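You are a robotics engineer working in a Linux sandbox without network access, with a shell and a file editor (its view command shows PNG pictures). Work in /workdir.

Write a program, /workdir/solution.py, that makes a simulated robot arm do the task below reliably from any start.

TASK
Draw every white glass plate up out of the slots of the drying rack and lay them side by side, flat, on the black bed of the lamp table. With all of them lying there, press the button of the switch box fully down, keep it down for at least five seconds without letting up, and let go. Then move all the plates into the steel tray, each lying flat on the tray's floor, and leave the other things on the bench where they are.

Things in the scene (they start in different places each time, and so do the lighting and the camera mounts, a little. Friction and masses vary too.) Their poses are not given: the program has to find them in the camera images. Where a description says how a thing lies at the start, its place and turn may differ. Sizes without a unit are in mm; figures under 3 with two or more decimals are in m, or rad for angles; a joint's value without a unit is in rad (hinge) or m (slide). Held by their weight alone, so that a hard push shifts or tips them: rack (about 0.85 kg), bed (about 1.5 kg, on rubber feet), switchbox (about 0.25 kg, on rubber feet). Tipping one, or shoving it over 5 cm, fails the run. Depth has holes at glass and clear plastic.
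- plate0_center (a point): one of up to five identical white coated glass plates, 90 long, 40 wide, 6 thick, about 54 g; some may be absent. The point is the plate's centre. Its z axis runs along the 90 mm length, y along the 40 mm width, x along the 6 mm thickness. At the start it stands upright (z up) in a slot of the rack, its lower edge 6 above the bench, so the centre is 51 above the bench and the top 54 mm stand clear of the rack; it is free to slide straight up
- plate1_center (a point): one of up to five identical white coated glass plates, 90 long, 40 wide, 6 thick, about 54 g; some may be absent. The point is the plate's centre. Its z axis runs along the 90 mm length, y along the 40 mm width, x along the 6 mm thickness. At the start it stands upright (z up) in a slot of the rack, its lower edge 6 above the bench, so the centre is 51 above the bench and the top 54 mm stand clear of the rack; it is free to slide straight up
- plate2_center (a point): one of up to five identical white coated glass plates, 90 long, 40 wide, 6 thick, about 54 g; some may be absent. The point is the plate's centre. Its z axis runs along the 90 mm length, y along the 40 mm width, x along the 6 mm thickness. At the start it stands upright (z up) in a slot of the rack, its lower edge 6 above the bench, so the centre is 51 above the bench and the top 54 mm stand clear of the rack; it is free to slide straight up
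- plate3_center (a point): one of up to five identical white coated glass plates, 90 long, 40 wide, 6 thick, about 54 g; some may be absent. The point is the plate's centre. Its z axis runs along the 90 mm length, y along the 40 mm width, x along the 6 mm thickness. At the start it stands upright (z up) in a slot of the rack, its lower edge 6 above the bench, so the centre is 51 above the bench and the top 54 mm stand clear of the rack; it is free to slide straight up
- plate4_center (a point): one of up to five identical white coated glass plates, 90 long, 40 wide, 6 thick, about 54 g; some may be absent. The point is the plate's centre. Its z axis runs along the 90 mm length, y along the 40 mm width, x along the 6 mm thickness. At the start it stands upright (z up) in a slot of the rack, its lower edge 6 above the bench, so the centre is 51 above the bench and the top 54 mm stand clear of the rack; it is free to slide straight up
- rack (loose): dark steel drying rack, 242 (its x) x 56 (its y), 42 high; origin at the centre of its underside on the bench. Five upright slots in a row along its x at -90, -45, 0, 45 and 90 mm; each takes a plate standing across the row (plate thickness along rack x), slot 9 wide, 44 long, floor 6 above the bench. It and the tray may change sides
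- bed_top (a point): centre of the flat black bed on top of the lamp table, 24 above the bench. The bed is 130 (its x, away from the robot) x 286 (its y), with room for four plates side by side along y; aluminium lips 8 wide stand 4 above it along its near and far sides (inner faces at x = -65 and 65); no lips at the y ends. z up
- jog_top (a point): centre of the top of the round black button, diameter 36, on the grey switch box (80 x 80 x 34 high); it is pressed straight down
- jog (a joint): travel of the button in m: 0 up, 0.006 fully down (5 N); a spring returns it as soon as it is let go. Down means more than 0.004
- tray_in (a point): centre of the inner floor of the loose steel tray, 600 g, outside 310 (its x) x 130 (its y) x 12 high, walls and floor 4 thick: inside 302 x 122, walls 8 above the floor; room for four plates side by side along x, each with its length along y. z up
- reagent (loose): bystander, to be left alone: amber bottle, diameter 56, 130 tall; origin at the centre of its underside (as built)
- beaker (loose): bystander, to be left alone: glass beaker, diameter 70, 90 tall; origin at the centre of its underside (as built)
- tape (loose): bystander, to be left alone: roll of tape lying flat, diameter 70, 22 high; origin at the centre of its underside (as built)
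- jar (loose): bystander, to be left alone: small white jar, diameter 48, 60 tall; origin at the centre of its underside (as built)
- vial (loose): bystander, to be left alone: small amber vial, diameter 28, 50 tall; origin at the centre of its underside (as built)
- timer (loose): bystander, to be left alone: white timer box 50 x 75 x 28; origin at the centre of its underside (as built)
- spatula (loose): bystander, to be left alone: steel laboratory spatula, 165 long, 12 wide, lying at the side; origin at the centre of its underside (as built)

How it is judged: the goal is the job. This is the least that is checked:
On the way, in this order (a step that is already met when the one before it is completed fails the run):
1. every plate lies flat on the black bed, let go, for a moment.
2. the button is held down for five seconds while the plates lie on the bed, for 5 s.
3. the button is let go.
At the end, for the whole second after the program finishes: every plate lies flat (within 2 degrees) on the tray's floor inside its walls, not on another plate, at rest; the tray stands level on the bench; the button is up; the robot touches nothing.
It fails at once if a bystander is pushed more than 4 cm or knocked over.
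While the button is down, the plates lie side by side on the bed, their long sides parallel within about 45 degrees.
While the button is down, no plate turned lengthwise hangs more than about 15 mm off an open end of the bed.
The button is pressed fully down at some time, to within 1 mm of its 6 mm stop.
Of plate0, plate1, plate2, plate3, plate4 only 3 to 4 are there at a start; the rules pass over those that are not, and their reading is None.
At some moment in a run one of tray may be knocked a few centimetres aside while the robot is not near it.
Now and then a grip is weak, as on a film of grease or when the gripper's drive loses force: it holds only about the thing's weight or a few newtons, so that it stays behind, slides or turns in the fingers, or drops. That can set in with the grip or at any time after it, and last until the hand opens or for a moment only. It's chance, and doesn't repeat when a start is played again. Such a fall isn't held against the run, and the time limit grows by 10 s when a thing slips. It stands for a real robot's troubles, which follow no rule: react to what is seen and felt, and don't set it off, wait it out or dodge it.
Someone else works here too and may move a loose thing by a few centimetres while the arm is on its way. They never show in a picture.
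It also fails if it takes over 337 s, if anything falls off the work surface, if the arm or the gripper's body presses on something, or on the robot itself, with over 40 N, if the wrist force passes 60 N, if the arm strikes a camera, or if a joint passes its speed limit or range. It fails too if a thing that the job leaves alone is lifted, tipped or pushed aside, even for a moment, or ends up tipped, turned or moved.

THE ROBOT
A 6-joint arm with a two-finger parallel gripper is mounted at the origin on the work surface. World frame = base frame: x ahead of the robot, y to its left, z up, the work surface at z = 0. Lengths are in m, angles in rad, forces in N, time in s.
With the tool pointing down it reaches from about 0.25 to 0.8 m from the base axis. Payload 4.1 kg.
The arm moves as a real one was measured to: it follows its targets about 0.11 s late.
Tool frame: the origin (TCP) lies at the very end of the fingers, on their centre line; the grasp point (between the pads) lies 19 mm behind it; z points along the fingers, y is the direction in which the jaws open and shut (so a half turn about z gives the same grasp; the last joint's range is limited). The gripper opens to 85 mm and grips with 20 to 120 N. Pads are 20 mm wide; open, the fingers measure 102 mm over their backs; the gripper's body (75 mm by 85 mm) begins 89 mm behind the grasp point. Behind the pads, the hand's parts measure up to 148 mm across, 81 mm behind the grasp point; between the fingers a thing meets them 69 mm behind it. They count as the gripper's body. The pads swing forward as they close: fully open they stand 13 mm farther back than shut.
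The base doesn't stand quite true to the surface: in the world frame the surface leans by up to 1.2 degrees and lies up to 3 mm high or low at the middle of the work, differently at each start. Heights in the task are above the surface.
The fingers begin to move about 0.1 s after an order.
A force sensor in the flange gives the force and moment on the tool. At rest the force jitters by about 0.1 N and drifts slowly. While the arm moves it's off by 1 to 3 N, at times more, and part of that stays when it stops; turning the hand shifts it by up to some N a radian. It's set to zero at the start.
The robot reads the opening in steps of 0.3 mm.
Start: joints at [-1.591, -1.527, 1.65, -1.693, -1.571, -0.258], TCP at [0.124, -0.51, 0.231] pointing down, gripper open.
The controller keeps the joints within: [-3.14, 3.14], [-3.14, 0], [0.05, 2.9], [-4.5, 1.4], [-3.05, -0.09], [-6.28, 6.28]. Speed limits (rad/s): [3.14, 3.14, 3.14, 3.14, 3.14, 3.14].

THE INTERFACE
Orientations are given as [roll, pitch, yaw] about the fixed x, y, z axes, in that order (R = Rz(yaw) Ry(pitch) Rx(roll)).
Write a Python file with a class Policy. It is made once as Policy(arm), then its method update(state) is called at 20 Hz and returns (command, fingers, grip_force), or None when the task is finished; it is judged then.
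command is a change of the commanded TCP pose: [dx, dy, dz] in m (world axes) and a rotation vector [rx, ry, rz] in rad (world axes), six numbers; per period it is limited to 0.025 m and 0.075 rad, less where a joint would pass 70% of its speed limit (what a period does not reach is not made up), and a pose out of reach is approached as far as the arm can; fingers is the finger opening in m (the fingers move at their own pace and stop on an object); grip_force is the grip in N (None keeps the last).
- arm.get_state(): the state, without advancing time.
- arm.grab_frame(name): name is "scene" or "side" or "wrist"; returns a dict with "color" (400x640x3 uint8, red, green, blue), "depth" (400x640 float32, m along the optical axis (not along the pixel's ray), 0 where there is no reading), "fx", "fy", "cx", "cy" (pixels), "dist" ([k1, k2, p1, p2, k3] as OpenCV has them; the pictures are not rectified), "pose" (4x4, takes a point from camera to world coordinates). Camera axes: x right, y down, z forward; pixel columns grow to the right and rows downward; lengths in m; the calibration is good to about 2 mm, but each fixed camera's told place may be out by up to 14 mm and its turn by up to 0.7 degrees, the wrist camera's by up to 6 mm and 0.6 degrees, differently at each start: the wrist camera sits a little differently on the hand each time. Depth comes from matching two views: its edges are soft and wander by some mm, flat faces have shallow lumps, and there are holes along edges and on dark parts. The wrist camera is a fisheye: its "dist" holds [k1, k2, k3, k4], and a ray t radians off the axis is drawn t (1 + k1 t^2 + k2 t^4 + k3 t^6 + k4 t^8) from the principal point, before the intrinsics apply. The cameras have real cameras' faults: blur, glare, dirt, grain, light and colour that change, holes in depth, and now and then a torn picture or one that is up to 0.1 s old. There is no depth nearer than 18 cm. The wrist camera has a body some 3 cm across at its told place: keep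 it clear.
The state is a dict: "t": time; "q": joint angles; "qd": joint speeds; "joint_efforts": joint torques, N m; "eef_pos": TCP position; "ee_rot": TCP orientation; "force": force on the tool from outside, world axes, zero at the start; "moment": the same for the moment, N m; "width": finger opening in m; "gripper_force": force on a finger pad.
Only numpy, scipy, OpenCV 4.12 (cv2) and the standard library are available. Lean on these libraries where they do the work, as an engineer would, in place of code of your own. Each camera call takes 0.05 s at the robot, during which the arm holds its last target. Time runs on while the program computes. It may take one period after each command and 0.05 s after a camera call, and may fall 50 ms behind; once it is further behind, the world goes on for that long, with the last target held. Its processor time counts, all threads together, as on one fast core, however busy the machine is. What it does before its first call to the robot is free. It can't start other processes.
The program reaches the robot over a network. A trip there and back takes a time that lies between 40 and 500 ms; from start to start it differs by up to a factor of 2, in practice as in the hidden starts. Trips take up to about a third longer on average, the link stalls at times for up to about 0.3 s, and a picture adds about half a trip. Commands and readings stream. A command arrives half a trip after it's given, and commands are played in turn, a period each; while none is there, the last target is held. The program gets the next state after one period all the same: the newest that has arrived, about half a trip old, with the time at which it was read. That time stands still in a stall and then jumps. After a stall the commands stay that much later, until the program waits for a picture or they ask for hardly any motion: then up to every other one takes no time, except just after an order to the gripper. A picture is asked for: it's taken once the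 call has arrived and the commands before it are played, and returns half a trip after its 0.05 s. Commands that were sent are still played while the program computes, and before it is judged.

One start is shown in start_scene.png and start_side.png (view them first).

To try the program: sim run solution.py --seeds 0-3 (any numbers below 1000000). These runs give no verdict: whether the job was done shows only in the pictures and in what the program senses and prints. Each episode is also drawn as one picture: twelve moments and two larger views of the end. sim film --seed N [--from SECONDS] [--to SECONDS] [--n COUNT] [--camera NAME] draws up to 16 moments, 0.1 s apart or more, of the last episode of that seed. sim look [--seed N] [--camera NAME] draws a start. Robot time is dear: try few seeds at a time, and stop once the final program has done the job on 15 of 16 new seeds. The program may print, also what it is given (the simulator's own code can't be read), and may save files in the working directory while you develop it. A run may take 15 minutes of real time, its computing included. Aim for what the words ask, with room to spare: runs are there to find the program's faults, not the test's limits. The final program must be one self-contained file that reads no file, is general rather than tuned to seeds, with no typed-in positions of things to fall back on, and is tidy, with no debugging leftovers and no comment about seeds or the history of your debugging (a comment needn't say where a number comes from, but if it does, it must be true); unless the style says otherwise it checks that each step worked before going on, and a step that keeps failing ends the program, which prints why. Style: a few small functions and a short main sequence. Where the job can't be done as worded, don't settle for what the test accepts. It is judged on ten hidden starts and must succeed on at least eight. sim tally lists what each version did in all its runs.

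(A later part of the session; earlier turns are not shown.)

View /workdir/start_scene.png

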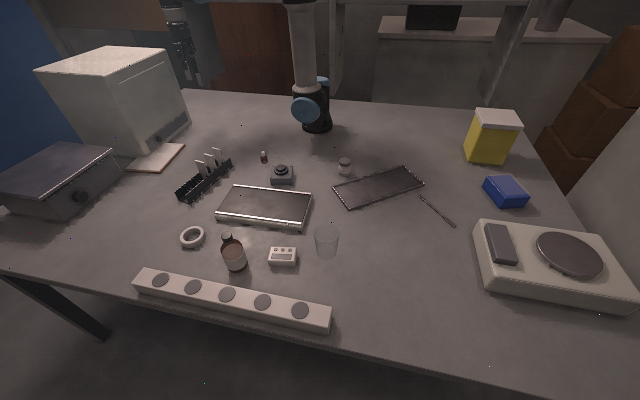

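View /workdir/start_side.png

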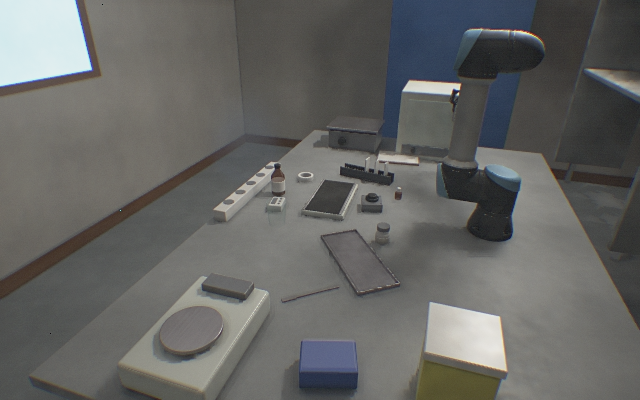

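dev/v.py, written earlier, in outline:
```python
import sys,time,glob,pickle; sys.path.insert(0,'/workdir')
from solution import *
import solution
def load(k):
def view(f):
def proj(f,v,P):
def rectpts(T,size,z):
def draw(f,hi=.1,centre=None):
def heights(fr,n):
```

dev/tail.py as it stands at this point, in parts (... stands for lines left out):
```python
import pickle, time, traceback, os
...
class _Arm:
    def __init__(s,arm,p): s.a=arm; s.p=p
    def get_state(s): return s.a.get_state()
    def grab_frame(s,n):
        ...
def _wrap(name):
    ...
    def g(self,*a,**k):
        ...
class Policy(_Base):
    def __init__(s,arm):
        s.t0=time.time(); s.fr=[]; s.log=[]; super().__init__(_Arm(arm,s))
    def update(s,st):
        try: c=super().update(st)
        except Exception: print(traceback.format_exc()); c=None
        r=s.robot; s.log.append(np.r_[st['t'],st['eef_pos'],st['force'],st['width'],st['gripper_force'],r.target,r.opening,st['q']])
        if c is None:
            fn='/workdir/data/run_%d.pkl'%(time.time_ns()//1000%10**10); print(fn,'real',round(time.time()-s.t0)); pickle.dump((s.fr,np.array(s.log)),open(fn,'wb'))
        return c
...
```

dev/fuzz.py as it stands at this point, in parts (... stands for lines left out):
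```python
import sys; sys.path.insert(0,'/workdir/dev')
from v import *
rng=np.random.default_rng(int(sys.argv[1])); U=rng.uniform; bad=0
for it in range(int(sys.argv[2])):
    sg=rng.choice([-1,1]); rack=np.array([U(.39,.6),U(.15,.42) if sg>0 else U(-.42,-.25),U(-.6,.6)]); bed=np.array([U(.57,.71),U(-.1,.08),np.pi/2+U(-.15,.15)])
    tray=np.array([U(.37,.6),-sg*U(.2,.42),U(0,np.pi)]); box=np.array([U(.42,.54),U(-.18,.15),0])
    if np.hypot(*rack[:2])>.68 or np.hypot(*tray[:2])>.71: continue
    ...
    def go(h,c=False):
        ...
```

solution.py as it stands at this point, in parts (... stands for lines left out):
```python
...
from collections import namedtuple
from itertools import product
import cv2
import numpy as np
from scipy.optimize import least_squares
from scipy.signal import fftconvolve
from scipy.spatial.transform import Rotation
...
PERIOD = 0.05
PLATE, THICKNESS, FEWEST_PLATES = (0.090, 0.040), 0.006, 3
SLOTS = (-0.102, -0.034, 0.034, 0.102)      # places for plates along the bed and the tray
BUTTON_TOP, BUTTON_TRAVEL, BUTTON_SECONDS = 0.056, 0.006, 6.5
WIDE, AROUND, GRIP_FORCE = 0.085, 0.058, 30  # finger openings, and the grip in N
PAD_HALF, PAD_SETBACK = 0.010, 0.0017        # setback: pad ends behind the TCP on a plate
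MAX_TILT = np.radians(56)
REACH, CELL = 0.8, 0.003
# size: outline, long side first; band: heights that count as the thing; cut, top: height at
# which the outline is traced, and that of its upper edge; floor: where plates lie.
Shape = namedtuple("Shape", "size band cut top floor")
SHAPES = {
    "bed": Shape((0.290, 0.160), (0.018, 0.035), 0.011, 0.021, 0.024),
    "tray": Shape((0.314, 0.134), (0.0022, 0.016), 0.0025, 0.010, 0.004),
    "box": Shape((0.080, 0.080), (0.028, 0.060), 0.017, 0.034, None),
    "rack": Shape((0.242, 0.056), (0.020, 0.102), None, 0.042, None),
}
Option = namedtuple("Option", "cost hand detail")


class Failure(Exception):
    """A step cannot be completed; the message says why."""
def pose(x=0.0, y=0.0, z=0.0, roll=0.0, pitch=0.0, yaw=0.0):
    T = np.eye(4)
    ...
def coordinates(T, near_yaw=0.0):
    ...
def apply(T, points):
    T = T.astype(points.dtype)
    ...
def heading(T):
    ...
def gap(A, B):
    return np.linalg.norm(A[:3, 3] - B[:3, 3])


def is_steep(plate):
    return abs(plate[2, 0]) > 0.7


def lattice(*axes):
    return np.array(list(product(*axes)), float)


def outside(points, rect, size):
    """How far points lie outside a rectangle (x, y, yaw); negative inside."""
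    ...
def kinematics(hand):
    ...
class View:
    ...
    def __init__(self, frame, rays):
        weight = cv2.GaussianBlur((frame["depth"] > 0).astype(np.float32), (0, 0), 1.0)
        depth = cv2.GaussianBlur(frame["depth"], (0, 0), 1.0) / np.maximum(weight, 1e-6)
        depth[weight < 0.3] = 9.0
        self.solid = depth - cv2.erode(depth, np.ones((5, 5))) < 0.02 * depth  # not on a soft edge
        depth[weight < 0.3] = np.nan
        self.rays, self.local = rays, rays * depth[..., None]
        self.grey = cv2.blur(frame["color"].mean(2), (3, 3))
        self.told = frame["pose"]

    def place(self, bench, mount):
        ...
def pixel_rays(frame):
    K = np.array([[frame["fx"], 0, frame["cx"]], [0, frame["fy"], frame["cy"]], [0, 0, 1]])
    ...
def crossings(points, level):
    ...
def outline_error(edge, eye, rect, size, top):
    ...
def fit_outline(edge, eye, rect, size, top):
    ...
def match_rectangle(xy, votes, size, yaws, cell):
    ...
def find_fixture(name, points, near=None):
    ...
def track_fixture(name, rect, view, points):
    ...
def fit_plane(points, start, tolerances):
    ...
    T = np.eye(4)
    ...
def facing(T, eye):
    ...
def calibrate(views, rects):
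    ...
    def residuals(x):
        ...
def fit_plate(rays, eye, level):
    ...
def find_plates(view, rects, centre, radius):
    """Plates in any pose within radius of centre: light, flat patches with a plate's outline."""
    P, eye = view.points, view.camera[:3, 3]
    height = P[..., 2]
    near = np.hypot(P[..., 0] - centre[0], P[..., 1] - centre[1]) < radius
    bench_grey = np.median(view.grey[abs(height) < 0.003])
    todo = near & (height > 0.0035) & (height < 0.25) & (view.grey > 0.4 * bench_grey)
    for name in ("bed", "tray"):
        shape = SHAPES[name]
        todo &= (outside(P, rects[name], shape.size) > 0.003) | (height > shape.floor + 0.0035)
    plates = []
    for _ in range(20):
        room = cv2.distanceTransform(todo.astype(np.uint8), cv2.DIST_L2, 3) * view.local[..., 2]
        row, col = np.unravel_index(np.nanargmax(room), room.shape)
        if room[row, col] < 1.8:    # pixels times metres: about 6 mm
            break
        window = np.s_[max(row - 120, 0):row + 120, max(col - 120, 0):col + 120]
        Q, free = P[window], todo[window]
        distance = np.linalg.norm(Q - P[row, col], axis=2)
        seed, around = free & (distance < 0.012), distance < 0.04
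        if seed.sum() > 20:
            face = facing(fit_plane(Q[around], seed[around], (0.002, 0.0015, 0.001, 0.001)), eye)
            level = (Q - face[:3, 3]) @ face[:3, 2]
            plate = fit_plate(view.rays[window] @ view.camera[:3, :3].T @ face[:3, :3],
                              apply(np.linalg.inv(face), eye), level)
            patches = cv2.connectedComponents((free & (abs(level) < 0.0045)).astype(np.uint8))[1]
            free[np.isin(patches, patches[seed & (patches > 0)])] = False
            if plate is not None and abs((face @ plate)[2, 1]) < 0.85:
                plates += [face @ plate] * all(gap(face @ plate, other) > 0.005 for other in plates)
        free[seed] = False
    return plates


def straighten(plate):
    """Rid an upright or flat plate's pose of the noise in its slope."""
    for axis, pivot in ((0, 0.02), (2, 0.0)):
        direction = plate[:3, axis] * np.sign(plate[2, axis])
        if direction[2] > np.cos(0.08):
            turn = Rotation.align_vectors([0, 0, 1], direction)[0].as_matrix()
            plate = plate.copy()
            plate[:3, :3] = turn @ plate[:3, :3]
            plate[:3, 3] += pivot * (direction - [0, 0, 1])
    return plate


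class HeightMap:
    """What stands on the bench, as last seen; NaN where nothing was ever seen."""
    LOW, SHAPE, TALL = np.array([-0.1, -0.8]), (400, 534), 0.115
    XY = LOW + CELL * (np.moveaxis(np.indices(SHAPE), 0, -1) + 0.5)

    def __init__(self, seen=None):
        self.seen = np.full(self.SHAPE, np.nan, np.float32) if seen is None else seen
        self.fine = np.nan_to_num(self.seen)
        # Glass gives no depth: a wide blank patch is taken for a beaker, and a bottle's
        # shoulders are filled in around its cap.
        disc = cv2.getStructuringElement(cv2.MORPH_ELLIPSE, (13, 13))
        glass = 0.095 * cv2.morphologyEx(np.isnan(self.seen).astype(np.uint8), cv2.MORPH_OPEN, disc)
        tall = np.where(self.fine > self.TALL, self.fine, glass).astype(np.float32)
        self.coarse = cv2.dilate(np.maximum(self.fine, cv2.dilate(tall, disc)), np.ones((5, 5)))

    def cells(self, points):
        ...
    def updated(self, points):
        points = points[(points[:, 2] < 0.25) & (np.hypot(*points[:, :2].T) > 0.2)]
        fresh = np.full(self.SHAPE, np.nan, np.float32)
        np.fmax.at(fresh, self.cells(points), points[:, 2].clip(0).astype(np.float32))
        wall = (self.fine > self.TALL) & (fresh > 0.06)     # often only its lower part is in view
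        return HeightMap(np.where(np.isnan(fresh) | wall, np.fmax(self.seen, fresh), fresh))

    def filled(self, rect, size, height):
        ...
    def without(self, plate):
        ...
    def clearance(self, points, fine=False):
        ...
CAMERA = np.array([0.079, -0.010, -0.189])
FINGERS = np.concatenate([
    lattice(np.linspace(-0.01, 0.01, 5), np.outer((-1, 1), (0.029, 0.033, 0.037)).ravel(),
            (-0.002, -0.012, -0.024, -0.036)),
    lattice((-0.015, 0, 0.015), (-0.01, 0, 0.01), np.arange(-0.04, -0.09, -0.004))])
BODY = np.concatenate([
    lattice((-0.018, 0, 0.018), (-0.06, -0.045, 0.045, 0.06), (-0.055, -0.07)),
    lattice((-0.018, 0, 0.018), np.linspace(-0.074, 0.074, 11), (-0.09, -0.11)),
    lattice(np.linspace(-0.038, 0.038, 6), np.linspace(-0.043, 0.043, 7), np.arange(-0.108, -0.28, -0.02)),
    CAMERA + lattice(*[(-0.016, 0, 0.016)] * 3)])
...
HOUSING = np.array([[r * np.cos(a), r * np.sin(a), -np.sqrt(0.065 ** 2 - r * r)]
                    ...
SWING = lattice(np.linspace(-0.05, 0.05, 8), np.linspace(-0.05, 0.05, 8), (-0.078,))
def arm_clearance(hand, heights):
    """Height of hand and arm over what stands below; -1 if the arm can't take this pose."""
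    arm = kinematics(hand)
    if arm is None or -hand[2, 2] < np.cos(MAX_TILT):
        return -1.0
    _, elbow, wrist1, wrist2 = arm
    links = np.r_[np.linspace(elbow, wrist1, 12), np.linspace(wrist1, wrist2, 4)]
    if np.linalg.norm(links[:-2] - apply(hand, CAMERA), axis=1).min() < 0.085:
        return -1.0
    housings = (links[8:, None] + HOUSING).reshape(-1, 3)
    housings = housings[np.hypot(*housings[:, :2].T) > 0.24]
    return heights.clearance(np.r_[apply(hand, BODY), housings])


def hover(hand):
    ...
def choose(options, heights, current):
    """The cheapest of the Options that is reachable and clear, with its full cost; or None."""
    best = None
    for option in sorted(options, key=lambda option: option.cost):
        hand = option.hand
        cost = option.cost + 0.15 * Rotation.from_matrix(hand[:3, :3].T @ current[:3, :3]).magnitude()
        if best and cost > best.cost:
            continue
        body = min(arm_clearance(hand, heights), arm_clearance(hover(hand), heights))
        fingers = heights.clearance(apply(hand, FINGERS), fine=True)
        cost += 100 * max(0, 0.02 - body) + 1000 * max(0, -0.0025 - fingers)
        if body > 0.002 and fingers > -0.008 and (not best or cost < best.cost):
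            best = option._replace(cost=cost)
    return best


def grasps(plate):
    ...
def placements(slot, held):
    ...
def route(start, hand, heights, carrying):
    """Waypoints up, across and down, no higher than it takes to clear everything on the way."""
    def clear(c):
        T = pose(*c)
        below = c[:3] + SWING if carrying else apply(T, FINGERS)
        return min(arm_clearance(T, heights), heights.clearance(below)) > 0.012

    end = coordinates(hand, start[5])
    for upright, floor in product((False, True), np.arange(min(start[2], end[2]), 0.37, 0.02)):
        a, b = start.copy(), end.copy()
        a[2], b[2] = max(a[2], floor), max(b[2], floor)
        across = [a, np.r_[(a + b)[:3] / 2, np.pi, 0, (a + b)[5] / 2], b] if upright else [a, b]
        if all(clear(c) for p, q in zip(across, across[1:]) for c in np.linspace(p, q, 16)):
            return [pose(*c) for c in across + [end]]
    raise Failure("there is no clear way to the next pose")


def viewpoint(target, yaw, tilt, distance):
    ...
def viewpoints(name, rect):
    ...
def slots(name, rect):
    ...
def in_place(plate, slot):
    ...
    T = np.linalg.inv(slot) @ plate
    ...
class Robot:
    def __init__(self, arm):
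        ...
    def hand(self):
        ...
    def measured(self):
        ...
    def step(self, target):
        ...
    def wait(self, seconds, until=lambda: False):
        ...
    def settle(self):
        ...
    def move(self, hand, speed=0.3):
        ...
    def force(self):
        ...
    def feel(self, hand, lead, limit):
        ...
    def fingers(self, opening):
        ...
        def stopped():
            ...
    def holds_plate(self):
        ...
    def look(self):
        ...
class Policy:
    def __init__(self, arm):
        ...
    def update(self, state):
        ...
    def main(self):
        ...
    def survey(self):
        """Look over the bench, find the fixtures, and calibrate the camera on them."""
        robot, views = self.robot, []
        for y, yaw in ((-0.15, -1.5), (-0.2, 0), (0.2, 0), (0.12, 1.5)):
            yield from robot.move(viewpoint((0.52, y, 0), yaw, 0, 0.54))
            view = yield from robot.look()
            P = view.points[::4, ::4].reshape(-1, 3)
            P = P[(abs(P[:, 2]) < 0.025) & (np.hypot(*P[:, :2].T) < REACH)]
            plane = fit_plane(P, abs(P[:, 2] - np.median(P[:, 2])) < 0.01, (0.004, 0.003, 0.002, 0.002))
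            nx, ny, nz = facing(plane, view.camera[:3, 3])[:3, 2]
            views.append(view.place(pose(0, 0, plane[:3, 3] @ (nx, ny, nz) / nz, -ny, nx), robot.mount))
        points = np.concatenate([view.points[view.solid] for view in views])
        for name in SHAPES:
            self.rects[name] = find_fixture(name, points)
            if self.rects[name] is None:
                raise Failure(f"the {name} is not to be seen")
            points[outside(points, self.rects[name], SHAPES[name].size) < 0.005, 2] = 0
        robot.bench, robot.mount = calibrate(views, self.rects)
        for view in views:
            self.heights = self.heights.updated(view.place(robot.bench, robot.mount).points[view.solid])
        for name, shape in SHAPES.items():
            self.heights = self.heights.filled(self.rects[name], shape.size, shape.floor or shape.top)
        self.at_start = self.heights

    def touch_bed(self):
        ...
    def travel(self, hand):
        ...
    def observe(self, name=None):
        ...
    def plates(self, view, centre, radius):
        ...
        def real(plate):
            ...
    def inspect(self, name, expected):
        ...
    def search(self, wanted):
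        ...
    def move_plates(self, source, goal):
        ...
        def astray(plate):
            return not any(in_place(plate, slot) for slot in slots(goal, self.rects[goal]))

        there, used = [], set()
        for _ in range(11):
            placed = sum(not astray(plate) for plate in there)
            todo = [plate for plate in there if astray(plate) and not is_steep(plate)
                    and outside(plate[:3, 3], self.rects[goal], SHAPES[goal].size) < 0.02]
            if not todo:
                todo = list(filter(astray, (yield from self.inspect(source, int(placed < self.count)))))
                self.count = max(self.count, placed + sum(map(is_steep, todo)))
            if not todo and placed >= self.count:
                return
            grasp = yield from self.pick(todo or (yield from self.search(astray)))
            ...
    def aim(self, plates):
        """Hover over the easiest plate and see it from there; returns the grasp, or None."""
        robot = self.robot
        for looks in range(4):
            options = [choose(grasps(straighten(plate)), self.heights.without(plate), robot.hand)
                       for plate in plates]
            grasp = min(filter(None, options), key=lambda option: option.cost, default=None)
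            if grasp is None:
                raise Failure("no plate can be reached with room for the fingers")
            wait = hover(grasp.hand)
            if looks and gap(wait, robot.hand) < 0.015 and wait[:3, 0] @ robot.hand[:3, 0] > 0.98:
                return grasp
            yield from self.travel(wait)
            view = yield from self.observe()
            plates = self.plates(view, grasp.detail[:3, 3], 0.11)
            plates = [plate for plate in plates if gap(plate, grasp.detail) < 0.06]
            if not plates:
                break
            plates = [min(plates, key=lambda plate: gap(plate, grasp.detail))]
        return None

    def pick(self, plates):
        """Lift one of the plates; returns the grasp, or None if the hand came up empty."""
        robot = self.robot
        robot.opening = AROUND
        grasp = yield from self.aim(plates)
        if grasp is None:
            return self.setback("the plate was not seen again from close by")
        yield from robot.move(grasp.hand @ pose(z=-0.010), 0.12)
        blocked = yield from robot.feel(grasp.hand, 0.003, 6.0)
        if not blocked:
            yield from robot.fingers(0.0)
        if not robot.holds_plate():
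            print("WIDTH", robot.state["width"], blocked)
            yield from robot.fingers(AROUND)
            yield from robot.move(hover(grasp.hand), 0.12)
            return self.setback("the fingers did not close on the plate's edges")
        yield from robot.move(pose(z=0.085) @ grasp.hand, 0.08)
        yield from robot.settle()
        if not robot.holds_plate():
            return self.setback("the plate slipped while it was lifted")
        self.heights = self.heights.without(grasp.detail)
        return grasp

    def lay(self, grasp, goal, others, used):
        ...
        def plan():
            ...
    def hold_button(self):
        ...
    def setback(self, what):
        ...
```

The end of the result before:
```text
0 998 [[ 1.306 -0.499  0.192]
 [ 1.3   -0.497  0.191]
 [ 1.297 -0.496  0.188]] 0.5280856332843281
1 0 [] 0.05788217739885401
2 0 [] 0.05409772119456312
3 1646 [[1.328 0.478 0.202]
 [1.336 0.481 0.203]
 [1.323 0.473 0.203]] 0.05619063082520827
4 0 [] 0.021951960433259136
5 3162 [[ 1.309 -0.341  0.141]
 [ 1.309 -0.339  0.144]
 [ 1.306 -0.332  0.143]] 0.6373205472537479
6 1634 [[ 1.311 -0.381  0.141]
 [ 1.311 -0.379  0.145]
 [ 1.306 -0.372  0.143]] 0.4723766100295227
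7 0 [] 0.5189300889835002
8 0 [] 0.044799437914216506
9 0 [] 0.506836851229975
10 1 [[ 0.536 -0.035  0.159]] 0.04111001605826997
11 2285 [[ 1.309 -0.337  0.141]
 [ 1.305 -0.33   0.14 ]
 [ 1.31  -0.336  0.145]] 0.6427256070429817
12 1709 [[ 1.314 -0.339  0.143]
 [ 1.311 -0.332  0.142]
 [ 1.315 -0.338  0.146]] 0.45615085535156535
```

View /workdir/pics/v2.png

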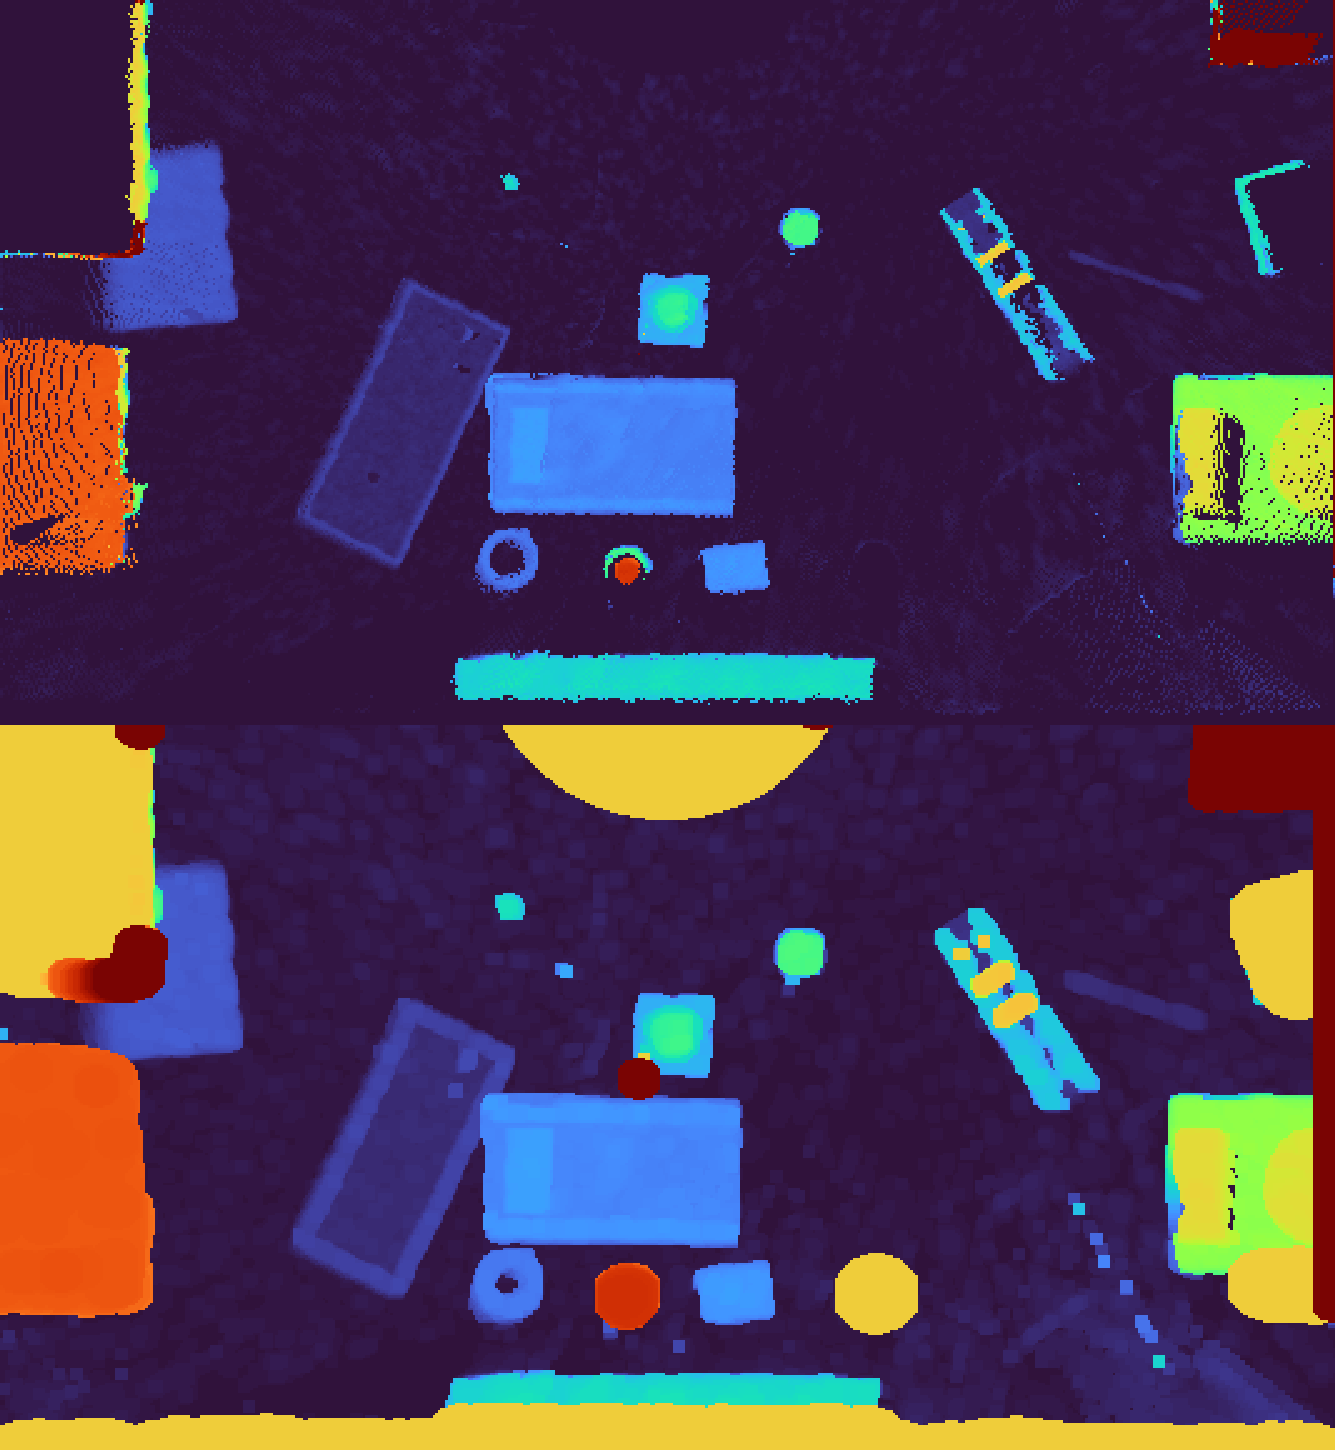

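```bash
cd /workdir; python3 - <<'E'
s=open('solution.py').read()
def rep(a,b):
    global s
    assert s.count(a)==1,(s.count(a),a); s=s.replace(a,b)
rep('''        self.solid = depth - cv2.erode(depth, np.ones((5, 5))) < 0.02 * depth  # not on a soft edge
''','''        sharp = depth - cv2.erode(depth, np.ones((5, 5))) < 0.02 * depth   # not on a soft edge
        self.solid = cv2.morphologyEx(np.uint8(sharp & (weight >= 0.3)), cv2.MORPH_OPEN, np.ones((3, 3))) > 0
''')
rep('''        # Glass gives no depth: a wide blank patch is taken for a beaker, and a bottle's
        # shoulders are filled in around its cap.
        disc = cv2.getStructuringElement(cv2.MORPH_ELLIPSE, (13, 13))
        glass = 0.095 * cv2.morphologyEx(np.isnan(self.seen).astype(np.uint8), cv2.MORPH_OPEN, disc)
        tall = np.where(self.fine > self.TALL, self.fine, glass).astype(np.float32)
''','''        # A blank patch is taken for a beaker, a large one for tall equipment, and a bottle's
        # glass shoulders are filled in around its cap.
        blank = np.uint8(np.isnan(self.seen) & ~self.BASE)
        disc = cv2.getStructuringElement(cv2.MORPH_ELLIPSE, (13, 13))
        unseen = np.maximum(0.095 * cv2.morphologyEx(blank, cv2.MORPH_OPEN, disc),
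                            0.35 * cv2.morphologyEx(blank, cv2.MORPH_OPEN, np.ones((41, 41))))
        tall = np.where(self.fine > self.TALL, self.fine, unseen).astype(np.float32)
''')
rep('''0, -1) + 0.5)

''','''0, -1) + 0.5)
    BASE = np.linalg.norm(XY, axis=2) < 0.22    # where the robot sees itself

''')
rep('''        points = points[(points[:, 2] < 0.25) & (np.hypot(*points[:, :2].T) > 0.2)]
''','''        points = points[(points[:, 2] < 0.25) & ~self.BASE[self.cells(points)]]
''')
rep('''    housings = housings[np.hypot(*housings[:, :2].T) > 0.24]
''','')
rep('''        body = min(arm_clearance(hand, heights), arm_clearance(hover(hand), heights))
''','''        body = min(arm_clearance(T, heights) for T in (hand, hover(hand), pose(z=0.06) @ hover(hand)))
''')
rep('''    for upright, floor in product((False, True), np.arange(min(start[2], end[2]), 0.37, 0.02)):
        a, b = start.copy(), end.copy()
        a[2], b[2] = max(a[2], floor), max(b[2], floor)
        across = [a, np.r_[(a + b)[:3] / 2, np.pi, 0, (a + b)[5] / 2], b] if upright else [a, b]
''','''    for upright, floor in product((False, True), np.arange(min(start[2], end[2]), 0.37, 0.02)):
        a, b = start.copy(), end.copy()
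        a[2], b[2] = max(a[2], floor), max(b[2], floor)
        across = [a] + [np.r_[c[:3], np.pi, 0, c[5]] for c in (a, b) if upright] + [b]
''')
rep("view.grey > 0.4 * bench_grey","view.grey > 0.3 * bench_grey")
rep('''    for name in ("bed", "tray"):
        shape = SHAPES[name]
''','''    for name in ("bed", "tray", "rack"):
        shape = SHAPES[name]
''')
rep("None, 0.042, None)","None, 0.042, 0.006)")
rep("shape.floor or shape.top)",'shape.floor if name == "tray" else shape.top)')
rep('''            if plate is not None and abs((face @ plate)[2, 1]) < 0.85:
''','''            white = face[2, 2] < 0.8 or np.median(view.grey[window][seed]) > 0.85 * bench_grey
            if plate is not None and white and abs((face @ plate)[2, 1]) < 0.85:
''')
rep('''            plate[:3, 3] += pivot * (direction - [0, 0, 1])
''','''            plate[:3, 3] += pivot * (direction - [0, 0, 1])
    if in_rack(plate):
        plate = pose(z=SHAPES["rack"].floor + PLATE[0] / 2 - plate[2, 3]) @ plate
''')
rep('''def lattice(''','''def in_rack(plate):
    return abs(plate[2, 0]) > 0.98 and abs(plate[2, 3] - SHAPES["rack"].floor - PLATE[0] / 2) < 0.008


def lattice(''')
rep('''            if not todo:
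                todo = list(filter(astray, (yield from self.inspect(source, int(placed < self.count)))))
                self.count = max(self.count, placed + sum(map(is_steep, todo)))
            if not todo and placed >= self.count:
                return
''','''            missing = placed < self.count
            if not todo if missing else source == "rack":
                todo = list(filter(astray, (yield from self.inspect(source, int(missing)))))
                self.count = max(self.count, placed + sum(map(in_rack, todo)))
            if placed >= self.count:
                return
''')
rep('''                raise Failure("no plate can be reached with room for the fingers")
''','''                return self.setback("no plate could be reached with room for the fingers")
''')
rep('''            if not plates:
                break
            plates = [min(plates, key=lambda plate: gap(plate, grasp.detail))]
        return None
''','''            if not plates:
                break
            plates = [min(plates, key=lambda plate: gap(plate, grasp.detail))]
        return self.setback("the plate was not seen again from close by")
''')
rep('''        if grasp is None:
            return self.setback("the plate was not seen again from close by")
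        yield from robot.move(grasp''','''        if not grasp:
            return False
        yield from robot.move(grasp''')
open('solution.py','w').write(s)
s=open('dev/tail.py').read()
s=s.replace("        r=s.robot; s.log","""        if c is not None and DROP:
            r=s.robot
            if r.holds_plate() and r.opening==0 and not getattr(s,'was',0):
                s.was=1; s.ng=getattr(s,'ng',0)+1; s.at=st['t']+s.rng.uniform(*DROP[s.ng]) if s.ng in DROP else 1e9
            if r.opening>0: s.was=0; s.at=1e9
            if st['t']>getattr(s,'at',1e9): s.until=st['t']+.4; s.at=1e9; print('INJECT',round(st['t'],1),np.round(coordinates(r.hand),2))
            if st['t']<getattr(s,'until',0): c=(c[0],.05,c[2])
        r=s.robot; s.log""").replace("s.t0=time.time();","s.t0=time.time(); s.rng=np.random.default_rng();")
open('dev/tail.py','w').write(s)
E
cat > dev/go.sh <<'E'
cd /workdir; (cat solution.py; echo "DROP=${2:-None}"; cat dev/tail.py) > dev/logged.py; sim run dev/logged.py --seeds $1 | tee -a dev/all.log
E
(for i in 3 4; do OMP_NUM_THREADS=1 python3 dev/fuzz.py $i 60 & done; wait); python3 - <<'E'
import sys; sys.path.insert(0,'/workdir/dev')
from v import *
fr,log=load('2685'); showh(heights(fr,4))
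E
```

View /workdir/pics/v2.png

```text
end
end
```

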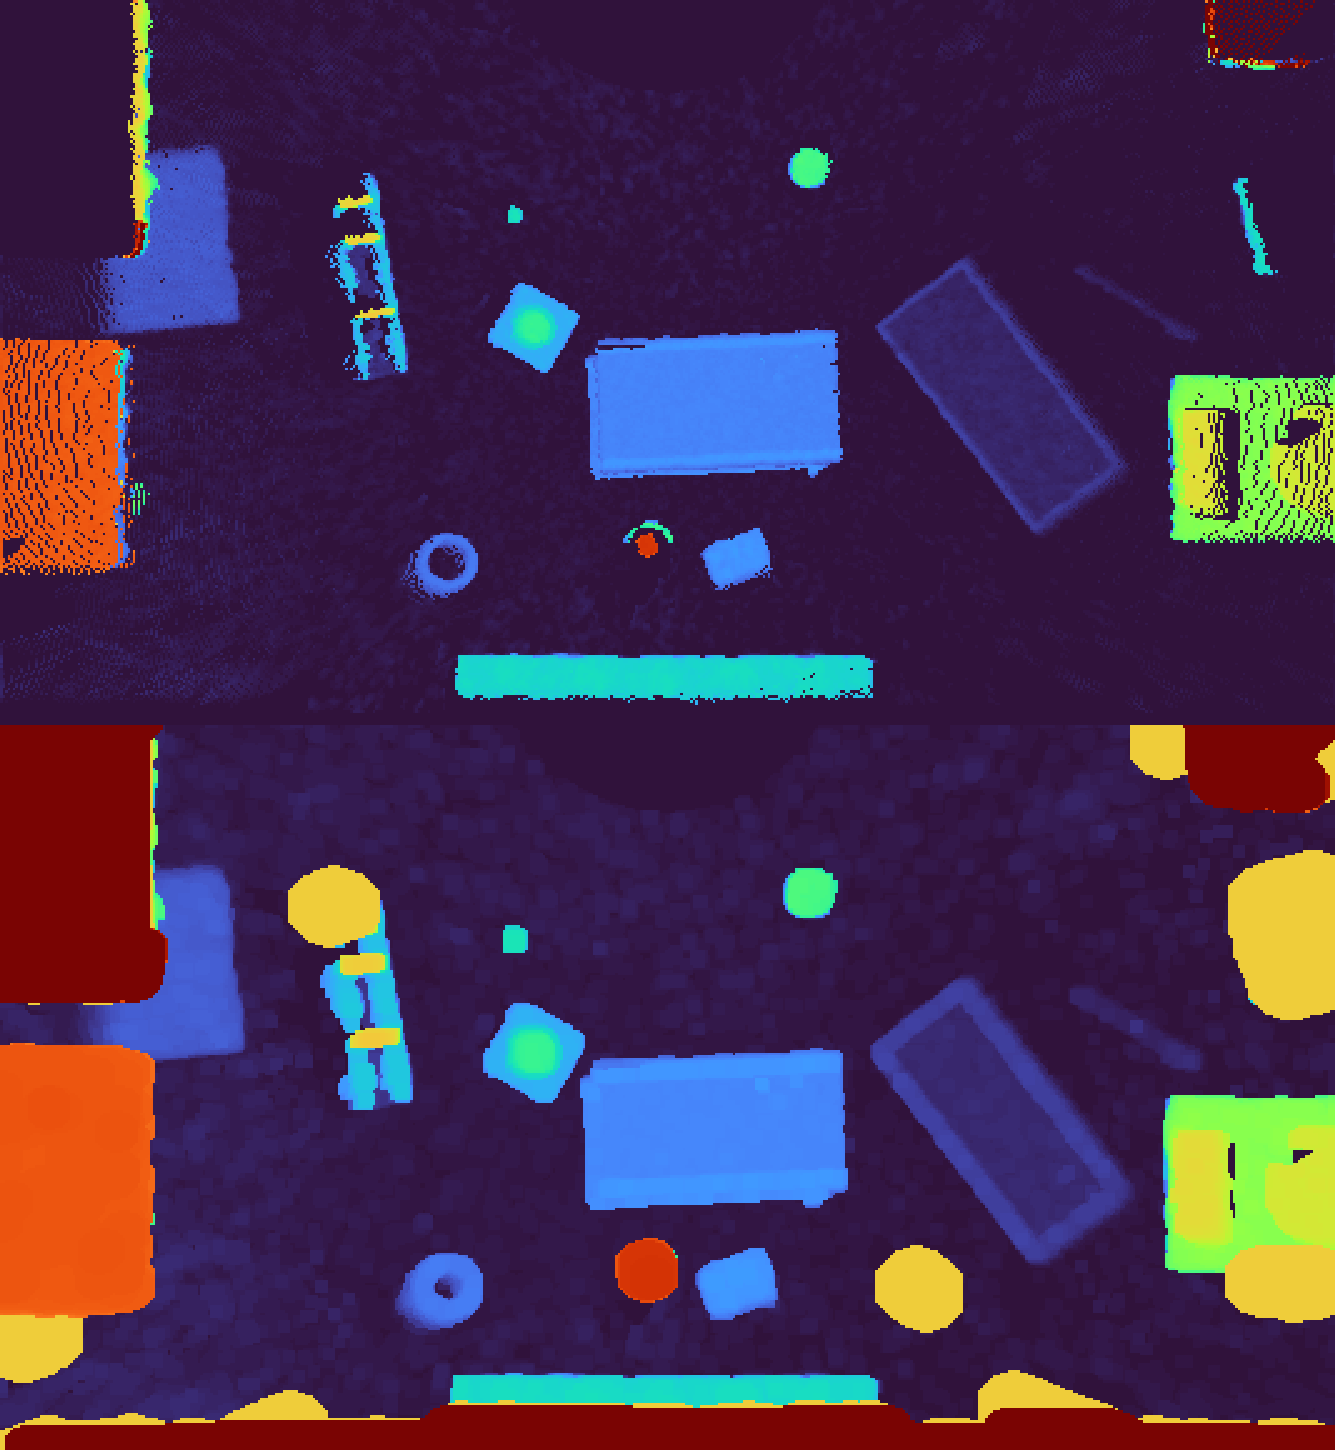

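```bash
cd /workdir; bash dev/go.sh 8,11,12,16 "{1:(0.9,3.0),3:(2.5,6),7:(1.5,4)}" | grep -v -e "in hand" -e "^    lay" -e push
```

```text
seed 8: ran (182.31 s, 3.79 s of it while the program computed)
  peaks (forces smoothed over 0.04 s; joint_speed as a share of its limit): {'wrist_N': 19.23, 'joint_speed': 0.53}; upsets: ['bed was moved 16 mm at 12.8 s', 'tray knocked at 27.4 s']
  printed:
      0.0-  9.2 f3 survey {'bed': [0.638, -0.079, 1.54], 'tray': [0.593, -0.349, 2.73], 'box': [0.483, 0.006, 1.54], 'rack': [0.453, 0.416, 0.63]}
    INJECT 11.5 [ 0.56 -0.08  0.2   3.14 -0.    0.02]
      9.2- 15.9 f4 touch_bed [ 2.2 -0.9 -0.2]
     15.9- 20.0 f5 inspect ['rack'][0.446 0.413 0.57 ] (451 416 51.4 nz-0.010) (413 391 51.5 nz0.004) (375 367 51.1 nz0.012)
     20.0- 25.5 f6 pick ok [ 0.37  0.37  0.06  3.14  0.79 -2.56] w36.8
     31.1- 33.3 f8 inspect ['bed'][ 0.646 -0.063  1.555] 
     25.5- 39.1 f9 lay 
     39.1- 41.3 f10 inspect ['bed'][ 0.646 -0.062  1.556] (643 -164 27.6 nz1.000)
     41.3- 45.6 f11 inspect ['rack'][0.45  0.414 0.57 ] (450 418 51.0 nz-0.009) (413 391 51.6 nz0.010)
    At 51 s the plate slipped while it was lifted; trying again.
     45.6- 51.1 f12 pick FAILED
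    INJECT 53.3 [ 0.72 -0.05  0.19  3.14  0.    3.13]
     51.1- 53.7 f13 inspect ['bed'][ 0.645 -0.062  1.556] (642 -164 28.2 nz1.000) (702 -161 21.1 nz1.000)
     53.7- 63.9 f15 pick ok [ 0.64 -0.16  0.02  3.14  0.   -0.04] w37.3
     63.9- 68.8 f16 lay 
     68.8- 75.7 f19 inspect ['bed'][ 0.645 -0.062  1.555] (647 40 28.2 nz1.000)
     75.7- 78.1 f20 inspect ['rack'][0.449 0.414 0.57 ] (450 417 52.0 nz0.001) (413 390 51.0 nz0.007)
     78.1- 83.5 f21 pick ok [ 0.41  0.39  0.06  3.14  0.79 -2.56] w36.8
     83.5- 93.0 f22 lay 
     93.0- 95.2 f23 inspect ['bed'][ 0.646 -0.063  1.556] (645 -96 27.6 nz1.000) (648 39 27.4 nz1.000)
     95.2- 99.4 f24 inspect ['rack'][0.452 0.416 0.57 ] (451 417 51.3 nz-0.003)
     99.4-104.9 f25 pick ok [ 0.45  0.41  0.06  3.14  0.79 -2.56] w36.8
    104.9-112.8 f26 lay 
    112.8-115.1 f27 inspect ['bed'][ 0.646 -0.063  1.556] (646 -29 27.6 nz1.000) (644 -96 27.8 nz1.000) (648 39 27.6 nz1.000)
    115.1-119.6 f28 inspect ['rack'][0.451 0.417 0.57 ] 
    INJECT 121.7 [ 0.56  0.01  0.12  3.14  0.   -3.14]
    button True 0.04939054931788911
    119.6-134.4 f29 hold_button 
    134.4-136.0 f30 inspect ['bed'][ 0.645 -0.062  1.557] (645 -96 28.2 nz1.000) (646 -28 28.0 nz1.000) (648 40 27.9 nz1.000)
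    136.0-141.7 f31 pick ok [0.65 0.04 0.02 3.14 0.   3.12] w37.3
    144.4-145.9 f33 inspect ['tray'][ 0.619 -0.312  2.7  ] 
    141.7-150.7 f34 lay 
    150.7-152.0 f35 inspect ['tray'][ 0.619 -0.312  2.7  ] (710 -356 7.0 nz1.000)
    152.0-154.0 f36 inspect ['bed'][ 0.645 -0.062  1.556] (645 -95 28.1 nz1.000) (646 -28 28.0 nz1.000)
    154.0-159.4 f37 pick ok [ 0.65 -0.03  0.02  3.14  0.    3.11] w37.3
    159.4-165.2 f38 lay 
    165.2-166.5 f39 inspect ['tray'][ 0.619 -0.312  2.701] (649 -327 7.1 nz1.000) (710 -356 7.0 nz1.000)
    166.5-168.4 f40 inspect ['bed'][ 0.645 -0.062  1.555] (645 -95 28.1 nz1.000)
    168.4-173.8 f41 pick ok [ 0.64 -0.1   0.02  3.14  0.    3.1 ] w37.3
    173.8-179.7 f42 lay 
    179.7-180.9 f43 inspect ['tray'][ 0.619 -0.312  2.701] (649 -327 7.0 nz1.000) (588 -298 7.1 nz1.000) (710 -355 7.1 nz1.000)
    Done: 3 plates lie in the tray.
    /workdir/data/run_8649725717.pkl real 529
seed 11: ran (124.72 s, 3.72 s of it while the program computed)
  peaks (forces smoothed over 0.04 s; joint_speed as a share of its limit): {'wrist_N': 14.61, 'joint_speed': 0.49}; upsets: ['tray knocked at 30.3 s']
  printed:
      0.0-  9.2 f3 survey {'bed': [0.651, -0.08, 1.54], 'tray': [0.421, -0.375, 0.49], 'box': [0.456, -0.015, 1.61], 'rack': [0.476, 0.22, 0.07]}
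    INJECT 12.9 [ 0.62 -0.08  0.1   3.14  0.   -0.03]
      9.2- 15.1 f4 touch_bed [-1.1 -2.6 -5.3]
     15.1- 19.6 f5 inspect ['rack'][0.473 0.22  0.07 ] (522 223 50.2 nz0.000) (478 223 51.2 nz-0.009) (387 215 51.3 nz0.011)
     19.6- 25.2 f6 pick ok [ 0.48  0.22  0.06  3.14  0.79 -3.06] w36.5
     25.2- 34.1 f7 lay 
     34.1- 36.2 f8 inspect ['bed'][ 0.653 -0.073  1.551] (651 -175 28.0 nz1.000)
     36.2- 40.7 f9 inspect ['rack'][0.474 0.219 0.07 ] (522 225 50.7 nz0.005) (387 214 51.4 nz0.003)
     40.7- 46.6 f10 pick ok [ 0.52  0.22  0.06  3.14  0.79 -3.07] w36.5
    INJECT 48.6 [ 0.56  0.04  0.13  3.14 -0.08 -1.36]
    At 51 s the plate was dropped on the way; trying again.
     46.6- 51.5 f11 lay 
     51.5- 53.7 f12 inspect ['bed'][ 0.653 -0.073  1.551] (518 17 3.4 nz1.000) (651 -175 28.0 nz1.000)
     53.7- 58.4 f13 inspect ['rack'][0.468 0.219 0.07 ] (519 15 2.2 nz0.999) (387 214 51.2 nz0.006)
     58.4- 65.8 f14 pick ok [ 0.39  0.21  0.06  3.14  0.7  -3.06] w36.8
     65.8- 74.9 f15 lay 
     74.9- 77.4 f16 inspect ['bed'][ 0.653 -0.073  1.55 ] (652 -106 28.0 nz1.000) (650 -175 28.1 nz1.000) (518 17 3.6 nz1.000)
     77.4- 82.1 f17 inspect ['rack'][0.459 0.219 0.07 ] (516 16 3.0 nz1.000)
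    At 82 s no plate could be reached with room for the fingers; trying again.
     82.1- 82.1 f17 pick FAILED
     82.1- 84.4 f18 inspect ['bed'][ 0.653 -0.073  1.551] (652 -107 28.4 nz1.000) (651 -175 28.8 nz1.000) (517 17 3.9 nz1.000)
     84.4- 86.9 f19 inspect ['rack'][0.48  0.223 0.07 ] (515 16 4.0 nz0.999)
    At 90 s no plate could be reached with room for the fingers; trying again.
     86.9- 89.7 f20 pick FAILED
     89.7- 92.1 f21 inspect ['bed'][ 0.653 -0.073  1.551] (652 -106 27.9 nz1.000) (651 -175 28.1 nz1.000) (518 16 3.6 nz1.000)
     92.1- 96.7 f22 inspect ['rack'][0.476 0.223 0.07 ] (517 16 2.7 nz1.000)
    At 97 s no plate could be reached with room for the fingers; trying again.
     96.7- 96.7 f22 pick FAILED
     96.7- 99.1 f23 inspect ['bed'][ 0.653 -0.073  1.55 ] (652 -107 28.5 nz1.000) (651 -175 28.8 nz1.000)
     99.1-101.5 f24 inspect ['rack'][0.479 0.222 0.07 ] (517 15 2.8 nz1.000)
    At 102 s no plate could be reached with room for the fingers; trying again.
    101.5-101.5 f24 pick FAILED
    101.5-103.9 f25 inspect ['bed'][ 0.653 -0.073  1.551] (652 -107 28.5 nz1.000) (650 -175 28.8 nz1.000)
    103.9-106.3 f26 inspect ['rack'][0.48  0.222 0.07 ] (516 16 3.1 nz1.000)
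    At 106 s no plate could be reached with room for the fingers; trying again.
    106.3-106.3 f26 pick FAILED
    106.3-108.7 f27 inspect ['bed'][ 0.653 -0.073  1.551] (652 -107 28.4 nz1.000) (650 -175 28.7 nz1.000) (518 17 4.0 nz1.000)
    108.7-111.1 f28 inspect ['rack'][0.476 0.221 0.07 ] (518 16 2.9 nz1.000)
    At 111 s no plate could be reached with room for the fingers; trying again.
    111.1-111.1 f28 pick FAILED
    111.1-113.5 f29 inspect ['bed'][ 0.653 -0.073  1.551] (652 -107 28.5 nz1.000) (651 -175 28.8 nz1.000) (518 17 3.9 nz1.000)
    113.5-115.9 f30 inspect ['rack'][0.472 0.22  0.07 ] (517 15 2.3 nz0.999)
    At 116 s no plate could be reached with room for the fingers; trying again.
    115.9-115.9 f30 pick FAILED
    115.9-118.3 f31 inspect ['bed'][ 0.653 -0.073  1.551] (518 17 3.8 nz1.000) (652 -107 28.4 nz1.000) (651 -175 28.8 nz1.000)
    118.3-120.9 f32 inspect ['rack'][0.473 0.22  0.07 ] (517 15 2.2 nz0.998)
    At 121 s no plate could be reached with room for the fingers; trying again.
    120.9-120.9 f32 pick FAILED
    120.9-123.3 f33 inspect ['bed'][ 0.653 -0.073  1.55 ] (652 -107 28.4 nz1.000) (650 -175 28.8 nz1.000)
    Stopped at 123 s: the plates keep failing to get onto the bed
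    /workdir/data/run_8442503997.pkl real 322
seed 12: ran (243.83 s, 4.51 s of it while the program computed)
  peaks (forces smoothed over 0.04 s; joint_speed as a share of its limit): {'wrist_N': 17.67, 'joint_speed': 0.57}; upsets: ['tray knocked at 11.3 s']
  printed:
      0.0-  9.4 f3 survey {'bed': [0.678, 0.054, 1.61], 'tray': [0.553, 0.444, 0.28], 'box': [0.503, 0.159, 0.28], 'rack': [0.548, -0.251, 0.07]}
    INJECT 11.6 [0.6  0.04 0.19 3.14 0.   0.04]
      9.4- 17.0 f4 touch_bed [-0.1  1.6  5.5]
     17.0- 21.2 f5 inspect ['rack'][ 0.544 -0.25   0.07 ] (633 -241 48.1 nz0.048) (545 -250 48.8 nz0.008) (455 -255 48.8 nz0.014) (589 -244 47.7 nz0.016)
     21.2- 27.1 f6 pick ok [ 0.45 -0.26  0.06  3.14  0.79 -3.08] w38.3
     27.1- 36.2 f7 lay 
     36.2- 38.7 f8 inspect ['bed'][0.676 0.054 1.631] (668 154 27.0 nz1.000)
     38.7- 43.0 f9 inspect ['rack'][ 0.546 -0.249  0.07 ] (589 -249 48.3 nz0.021) (545 -249 49.2 nz0.003) (634 -242 48.4 nz0.023)
     43.0- 48.7 f10 pick ok [ 0.54 -0.25  0.06  3.14  0.79 -3.08] w36.8
    INJECT 51.2 [ 0.58 -0.06  0.19  3.13 -0.11 -1.26]
    At 54 s the plate was dropped on the way; trying again.
     48.7- 54.3 f11 lay 
     54.3- 56.5 f12 inspect ['bed'][0.675 0.054 1.63 ] (526 -38 2.9 nz1.000) (667 155 27.0 nz1.000)
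     56.5- 60.9 f13 inspect ['rack'][ 0.548 -0.248  0.07 ] (633 -241 49.3 nz0.032) (590 -246 48.9 nz-0.001) (525 -37 1.9 nz0.999)
     60.9- 67.8 f14 pick ok [ 0.52 -0.04 -0.    3.14  0.   -1.69] w37.5
     67.8- 74.1 f15 lay 
     74.1- 78.3 f16 inspect ['bed'][0.676 0.054 1.63 ] (673 86 27.1 nz1.000) (667 155 27.0 nz1.000)
     78.3- 82.6 f17 inspect ['rack'][ 0.54  -0.252  0.07 ] (634 -241 48.8 nz0.021) (589 -246 47.9 nz0.016)
     82.6- 88.2 f18 pick ok [ 0.59 -0.25  0.06  3.14  0.79 -3.08] w36.8
     88.2- 97.3 f19 lay 
     97.3- 99.6 f20 inspect ['bed'][0.675 0.054 1.629] (674 86 27.1 nz1.000) (676 21 27.1 nz1.000) (667 155 27.0 nz1.000)
     99.6-103.8 f21 inspect ['rack'][ 0.542 -0.251  0.07 ] (634 -243 47.9 nz0.012)
    103.8-109.4 f22 pick ok [ 0.63 -0.24  0.06  3.14  0.79 -3.09] w36.8
    109.4-117.9 f23 lay 
    117.9-120.1 f24 inspect ['bed'][0.675 0.054 1.629] (673 86 27.2 nz1.000) (675 20 27.2 nz1.000) (680 -48 27.3 nz1.000) (667 155 27.1 nz1.000)
    120.1-124.7 f25 inspect ['rack'][ 0.543 -0.25   0.07 ] 
    INJECT 128.0 [ 0.51  0.16  0.06  3.14  0.   -3.14]
    button True 0.049210564232249746
    124.7-140.0 f26 hold_button 
    140.0-144.3 f27 inspect ['bed'][0.676 0.054 1.629] (675 21 27.3 nz1.000) (674 86 27.2 nz1.000) (680 -47 27.3 nz1.000) (667 155 27.1 nz1.000)
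    144.3-150.2 f28 pick ok [0.67 0.09 0.02 3.14 0.   0.06] w39.3
    153.3-157.9 f30 inspect ['tray'][0.576 0.473 0.328] 
    150.2-163.1 f31 lay 
    163.1-170.0 f34 inspect ['tray'][0.575 0.473 0.326] 
    170.0-172.5 f35 inspect ['bed'][0.676 0.054 1.629] (675 20 27.2 nz1.000) (680 -47 27.3 nz1.000) (667 155 27.0 nz1.000)
    172.5-178.2 f36 pick ok [0.67 0.16 0.02 3.14 0.   0.04] w37.3
    178.2-184.5 f37 lay 
    184.5-188.7 f38 inspect ['tray'][0.575 0.473 0.327] (481 440 6.9 nz1.000)
    188.7-191.6 f39 inspect ['bed'][0.676 0.054 1.629] (676 20 27.1 nz1.000) (680 -47 27.3 nz1.000)
    191.6-197.1 f40 pick ok [ 0.68 -0.05  0.02  3.14  0.    0.02] w37.3
    197.1-203.7 f41 lay 
    203.7-207.9 f42 inspect ['tray'][0.576 0.473 0.328] (607 483 7.2 nz1.000) (481 440 7.0 nz1.000)
    207.9-210.7 f43 inspect ['bed'][0.676 0.054 1.628] (675 21 27.2 nz1.000)
    210.7-216.2 f44 pick ok [0.68 0.02 0.02 3.14 0.   0.03] w37.3
    216.2-222.8 f45 lay 
    222.8-226.9 f46 inspect ['tray'][0.576 0.473 0.327] (608 483 7.2 nz1.000) (544 462 7.1 nz1.000) (480 441 6.9 nz1.000)
    226.9-232.5 f49 inspect ['bed'][0.676 0.054 1.631] 
    Stopped at 242 s: a plate is missing
    /workdir/data/run_8741162072.pkl real 621
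seed 16: ran (181.53 s, 2.86 s of it while the program computed)
  peaks (forces smoothed over 0.04 s; joint_speed as a share of its limit): {'wrist_N': 17.22, 'joint_speed': 0.5}; upsets: ['bed was moved 20 mm at 10.9 s']
  printed:
      0.0-  9.2 f3 survey {'bed': [0.668, 0.039, 1.68], 'tray': [0.438, 0.449, 2.17], 'box': [0.453, 0.149, 0.42], 'rack': [0.453, -0.236, 3.08]}
    INJECT 12.1 [0.6  0.02 0.18 3.14 0.   0.11]
      9.2- 15.9 f4 touch_bed [ 1.1 -2.4  1.3]
     15.9- 21.0 f5 inspect ['rack'][ 0.46  -0.229  3.14 ] (550 -231 49.3 nz0.009) (505 -232 49.3 nz0.011) (370 -226 49.6 nz0.012)
     21.0- 26.6 f6 pick ok [ 0.5  -0.23  0.06  3.14  0.79  3.12] w36.5
     26.6- 35.4 f7 lay 
     35.4- 37.6 f8 inspect ['bed'][0.691 0.038 1.681] (680 138 27.8 nz1.000)
     37.6- 42.7 f9 inspect ['rack'][ 0.463 -0.23   3.14 ] (550 -233 48.0 nz0.012) (370 -229 49.3 nz0.014)
     42.7- 48.2 f10 pick ok [ 0.55 -0.23  0.06  3.14  0.79  3.11] w36.8
    INJECT 49.3 [ 0.56 -0.17  0.14  3.14  0.47  2.52]
    At 53 s the plate was dropped on the way; trying again.
     48.2- 53.0 f11 lay 
     53.0- 55.1 f12 inspect ['bed'][0.691 0.038 1.682] (680 138 27.8 nz1.000)
     55.1- 60.2 f13 inspect ['rack'][ 0.461 -0.231  3.14 ] (624 -176 1.5 nz1.000) (370 -229 49.8 nz0.015)
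    At 66 s the plate slipped while it was lifted; trying again.
     60.2- 66.3 f14 pick FAILED
     66.3- 69.9 f15 inspect ['bed'][0.691 0.038 1.682] (680 139 27.7 nz1.000)
     69.9- 75.0 f16 inspect ['rack'][ 0.459 -0.231  3.14 ] (370 -228 49.3 nz0.014)
     75.0- 80.5 f17 pick ok [ 0.37 -0.23  0.06  3.14  0.7   3.11] w36.8
     80.5- 90.5 f18 lay 
     90.5- 92.9 f19 inspect ['bed'][0.691 0.038 1.682] (688 72 27.6 nz1.000) (681 139 27.7 nz1.000)
     92.9- 98.0 f20 inspect ['rack'][ 0.462 -0.232  3.14 ] (624 -177 1.6 nz1.000)
     98.0-103.9 f21 pick ok [ 0.63 -0.18 -0.    3.14  0.    2.84] w37.3
    103.9-109.2 f22 lay 
    109.2-113.3 f23 inspect ['bed'][0.691 0.037 1.681] (687 72 27.7 nz1.000) (694 4 27.8 nz1.000) (680 138 27.9 nz1.000)
    113.3-118.5 f24 inspect ['rack'][ 0.46  -0.233  3.14 ] 
    INJECT 120.7 [ 0.51  0.16  0.12  3.14  0.   -3.14]
    button True 0.04911756487426296
    118.5-133.3 f25 hold_button 
    133.3-137.3 f26 inspect ['bed'][0.691 0.038 1.682] (687 71 27.7 nz1.000) (695 4 28.0 nz1.000) (680 138 27.7 nz1.000)
    137.3-142.8 f27 pick ok [0.69 0.   0.02 3.14 0.   0.11] w37.3
    142.8-149.3 f28 lay 
    149.3-150.6 f29 inspect ['tray'][0.442 0.447 2.17 ] (385 530 7.2 nz1.000)
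    150.6-152.7 f30 inspect ['bed'][0.691 0.038 1.682] (687 72 27.7 nz1.000) (680 139 27.8 nz1.000)
    152.7-158.1 f31 pick ok [0.68 0.14 0.02 3.14 0.   0.09] w37.3
    158.1-164.0 f32 lay 
    164.0-165.2 f33 inspect ['tray'][0.442 0.448 2.17 ] (423 476 7.3 nz1.000) (386 530 7.1 nz1.000)
    165.2-167.5 f34 inspect ['bed'][0.691 0.038 1.681] (687 71 27.7 nz1.000)
    167.5-173.0 f35 pick ok [0.69 0.07 0.02 3.14 0.   0.08] w37.3
    173.0-178.8 f36 lay 
    178.8-180.1 f37 inspect ['tray'][0.442 0.448 2.169] (423 476 7.4 nz1.000) (386 531 7.1 nz1.000) (461 419 7.5 nz1.000)
    Done: 3 plates lie in the tray.
    /workdir/data/run_8608289024.pkl real 488
seed 8 drawn, picture: /workdir/pics/film_18_8.png
seed 11 drawn, picture: /workdir/pics/film_18_11.png
seed 12 drawn, picture: /workdir/pics/film_18_12.png
seed 16 drawn, picture: /workdir/pics/film_18_16.png
4 run
```

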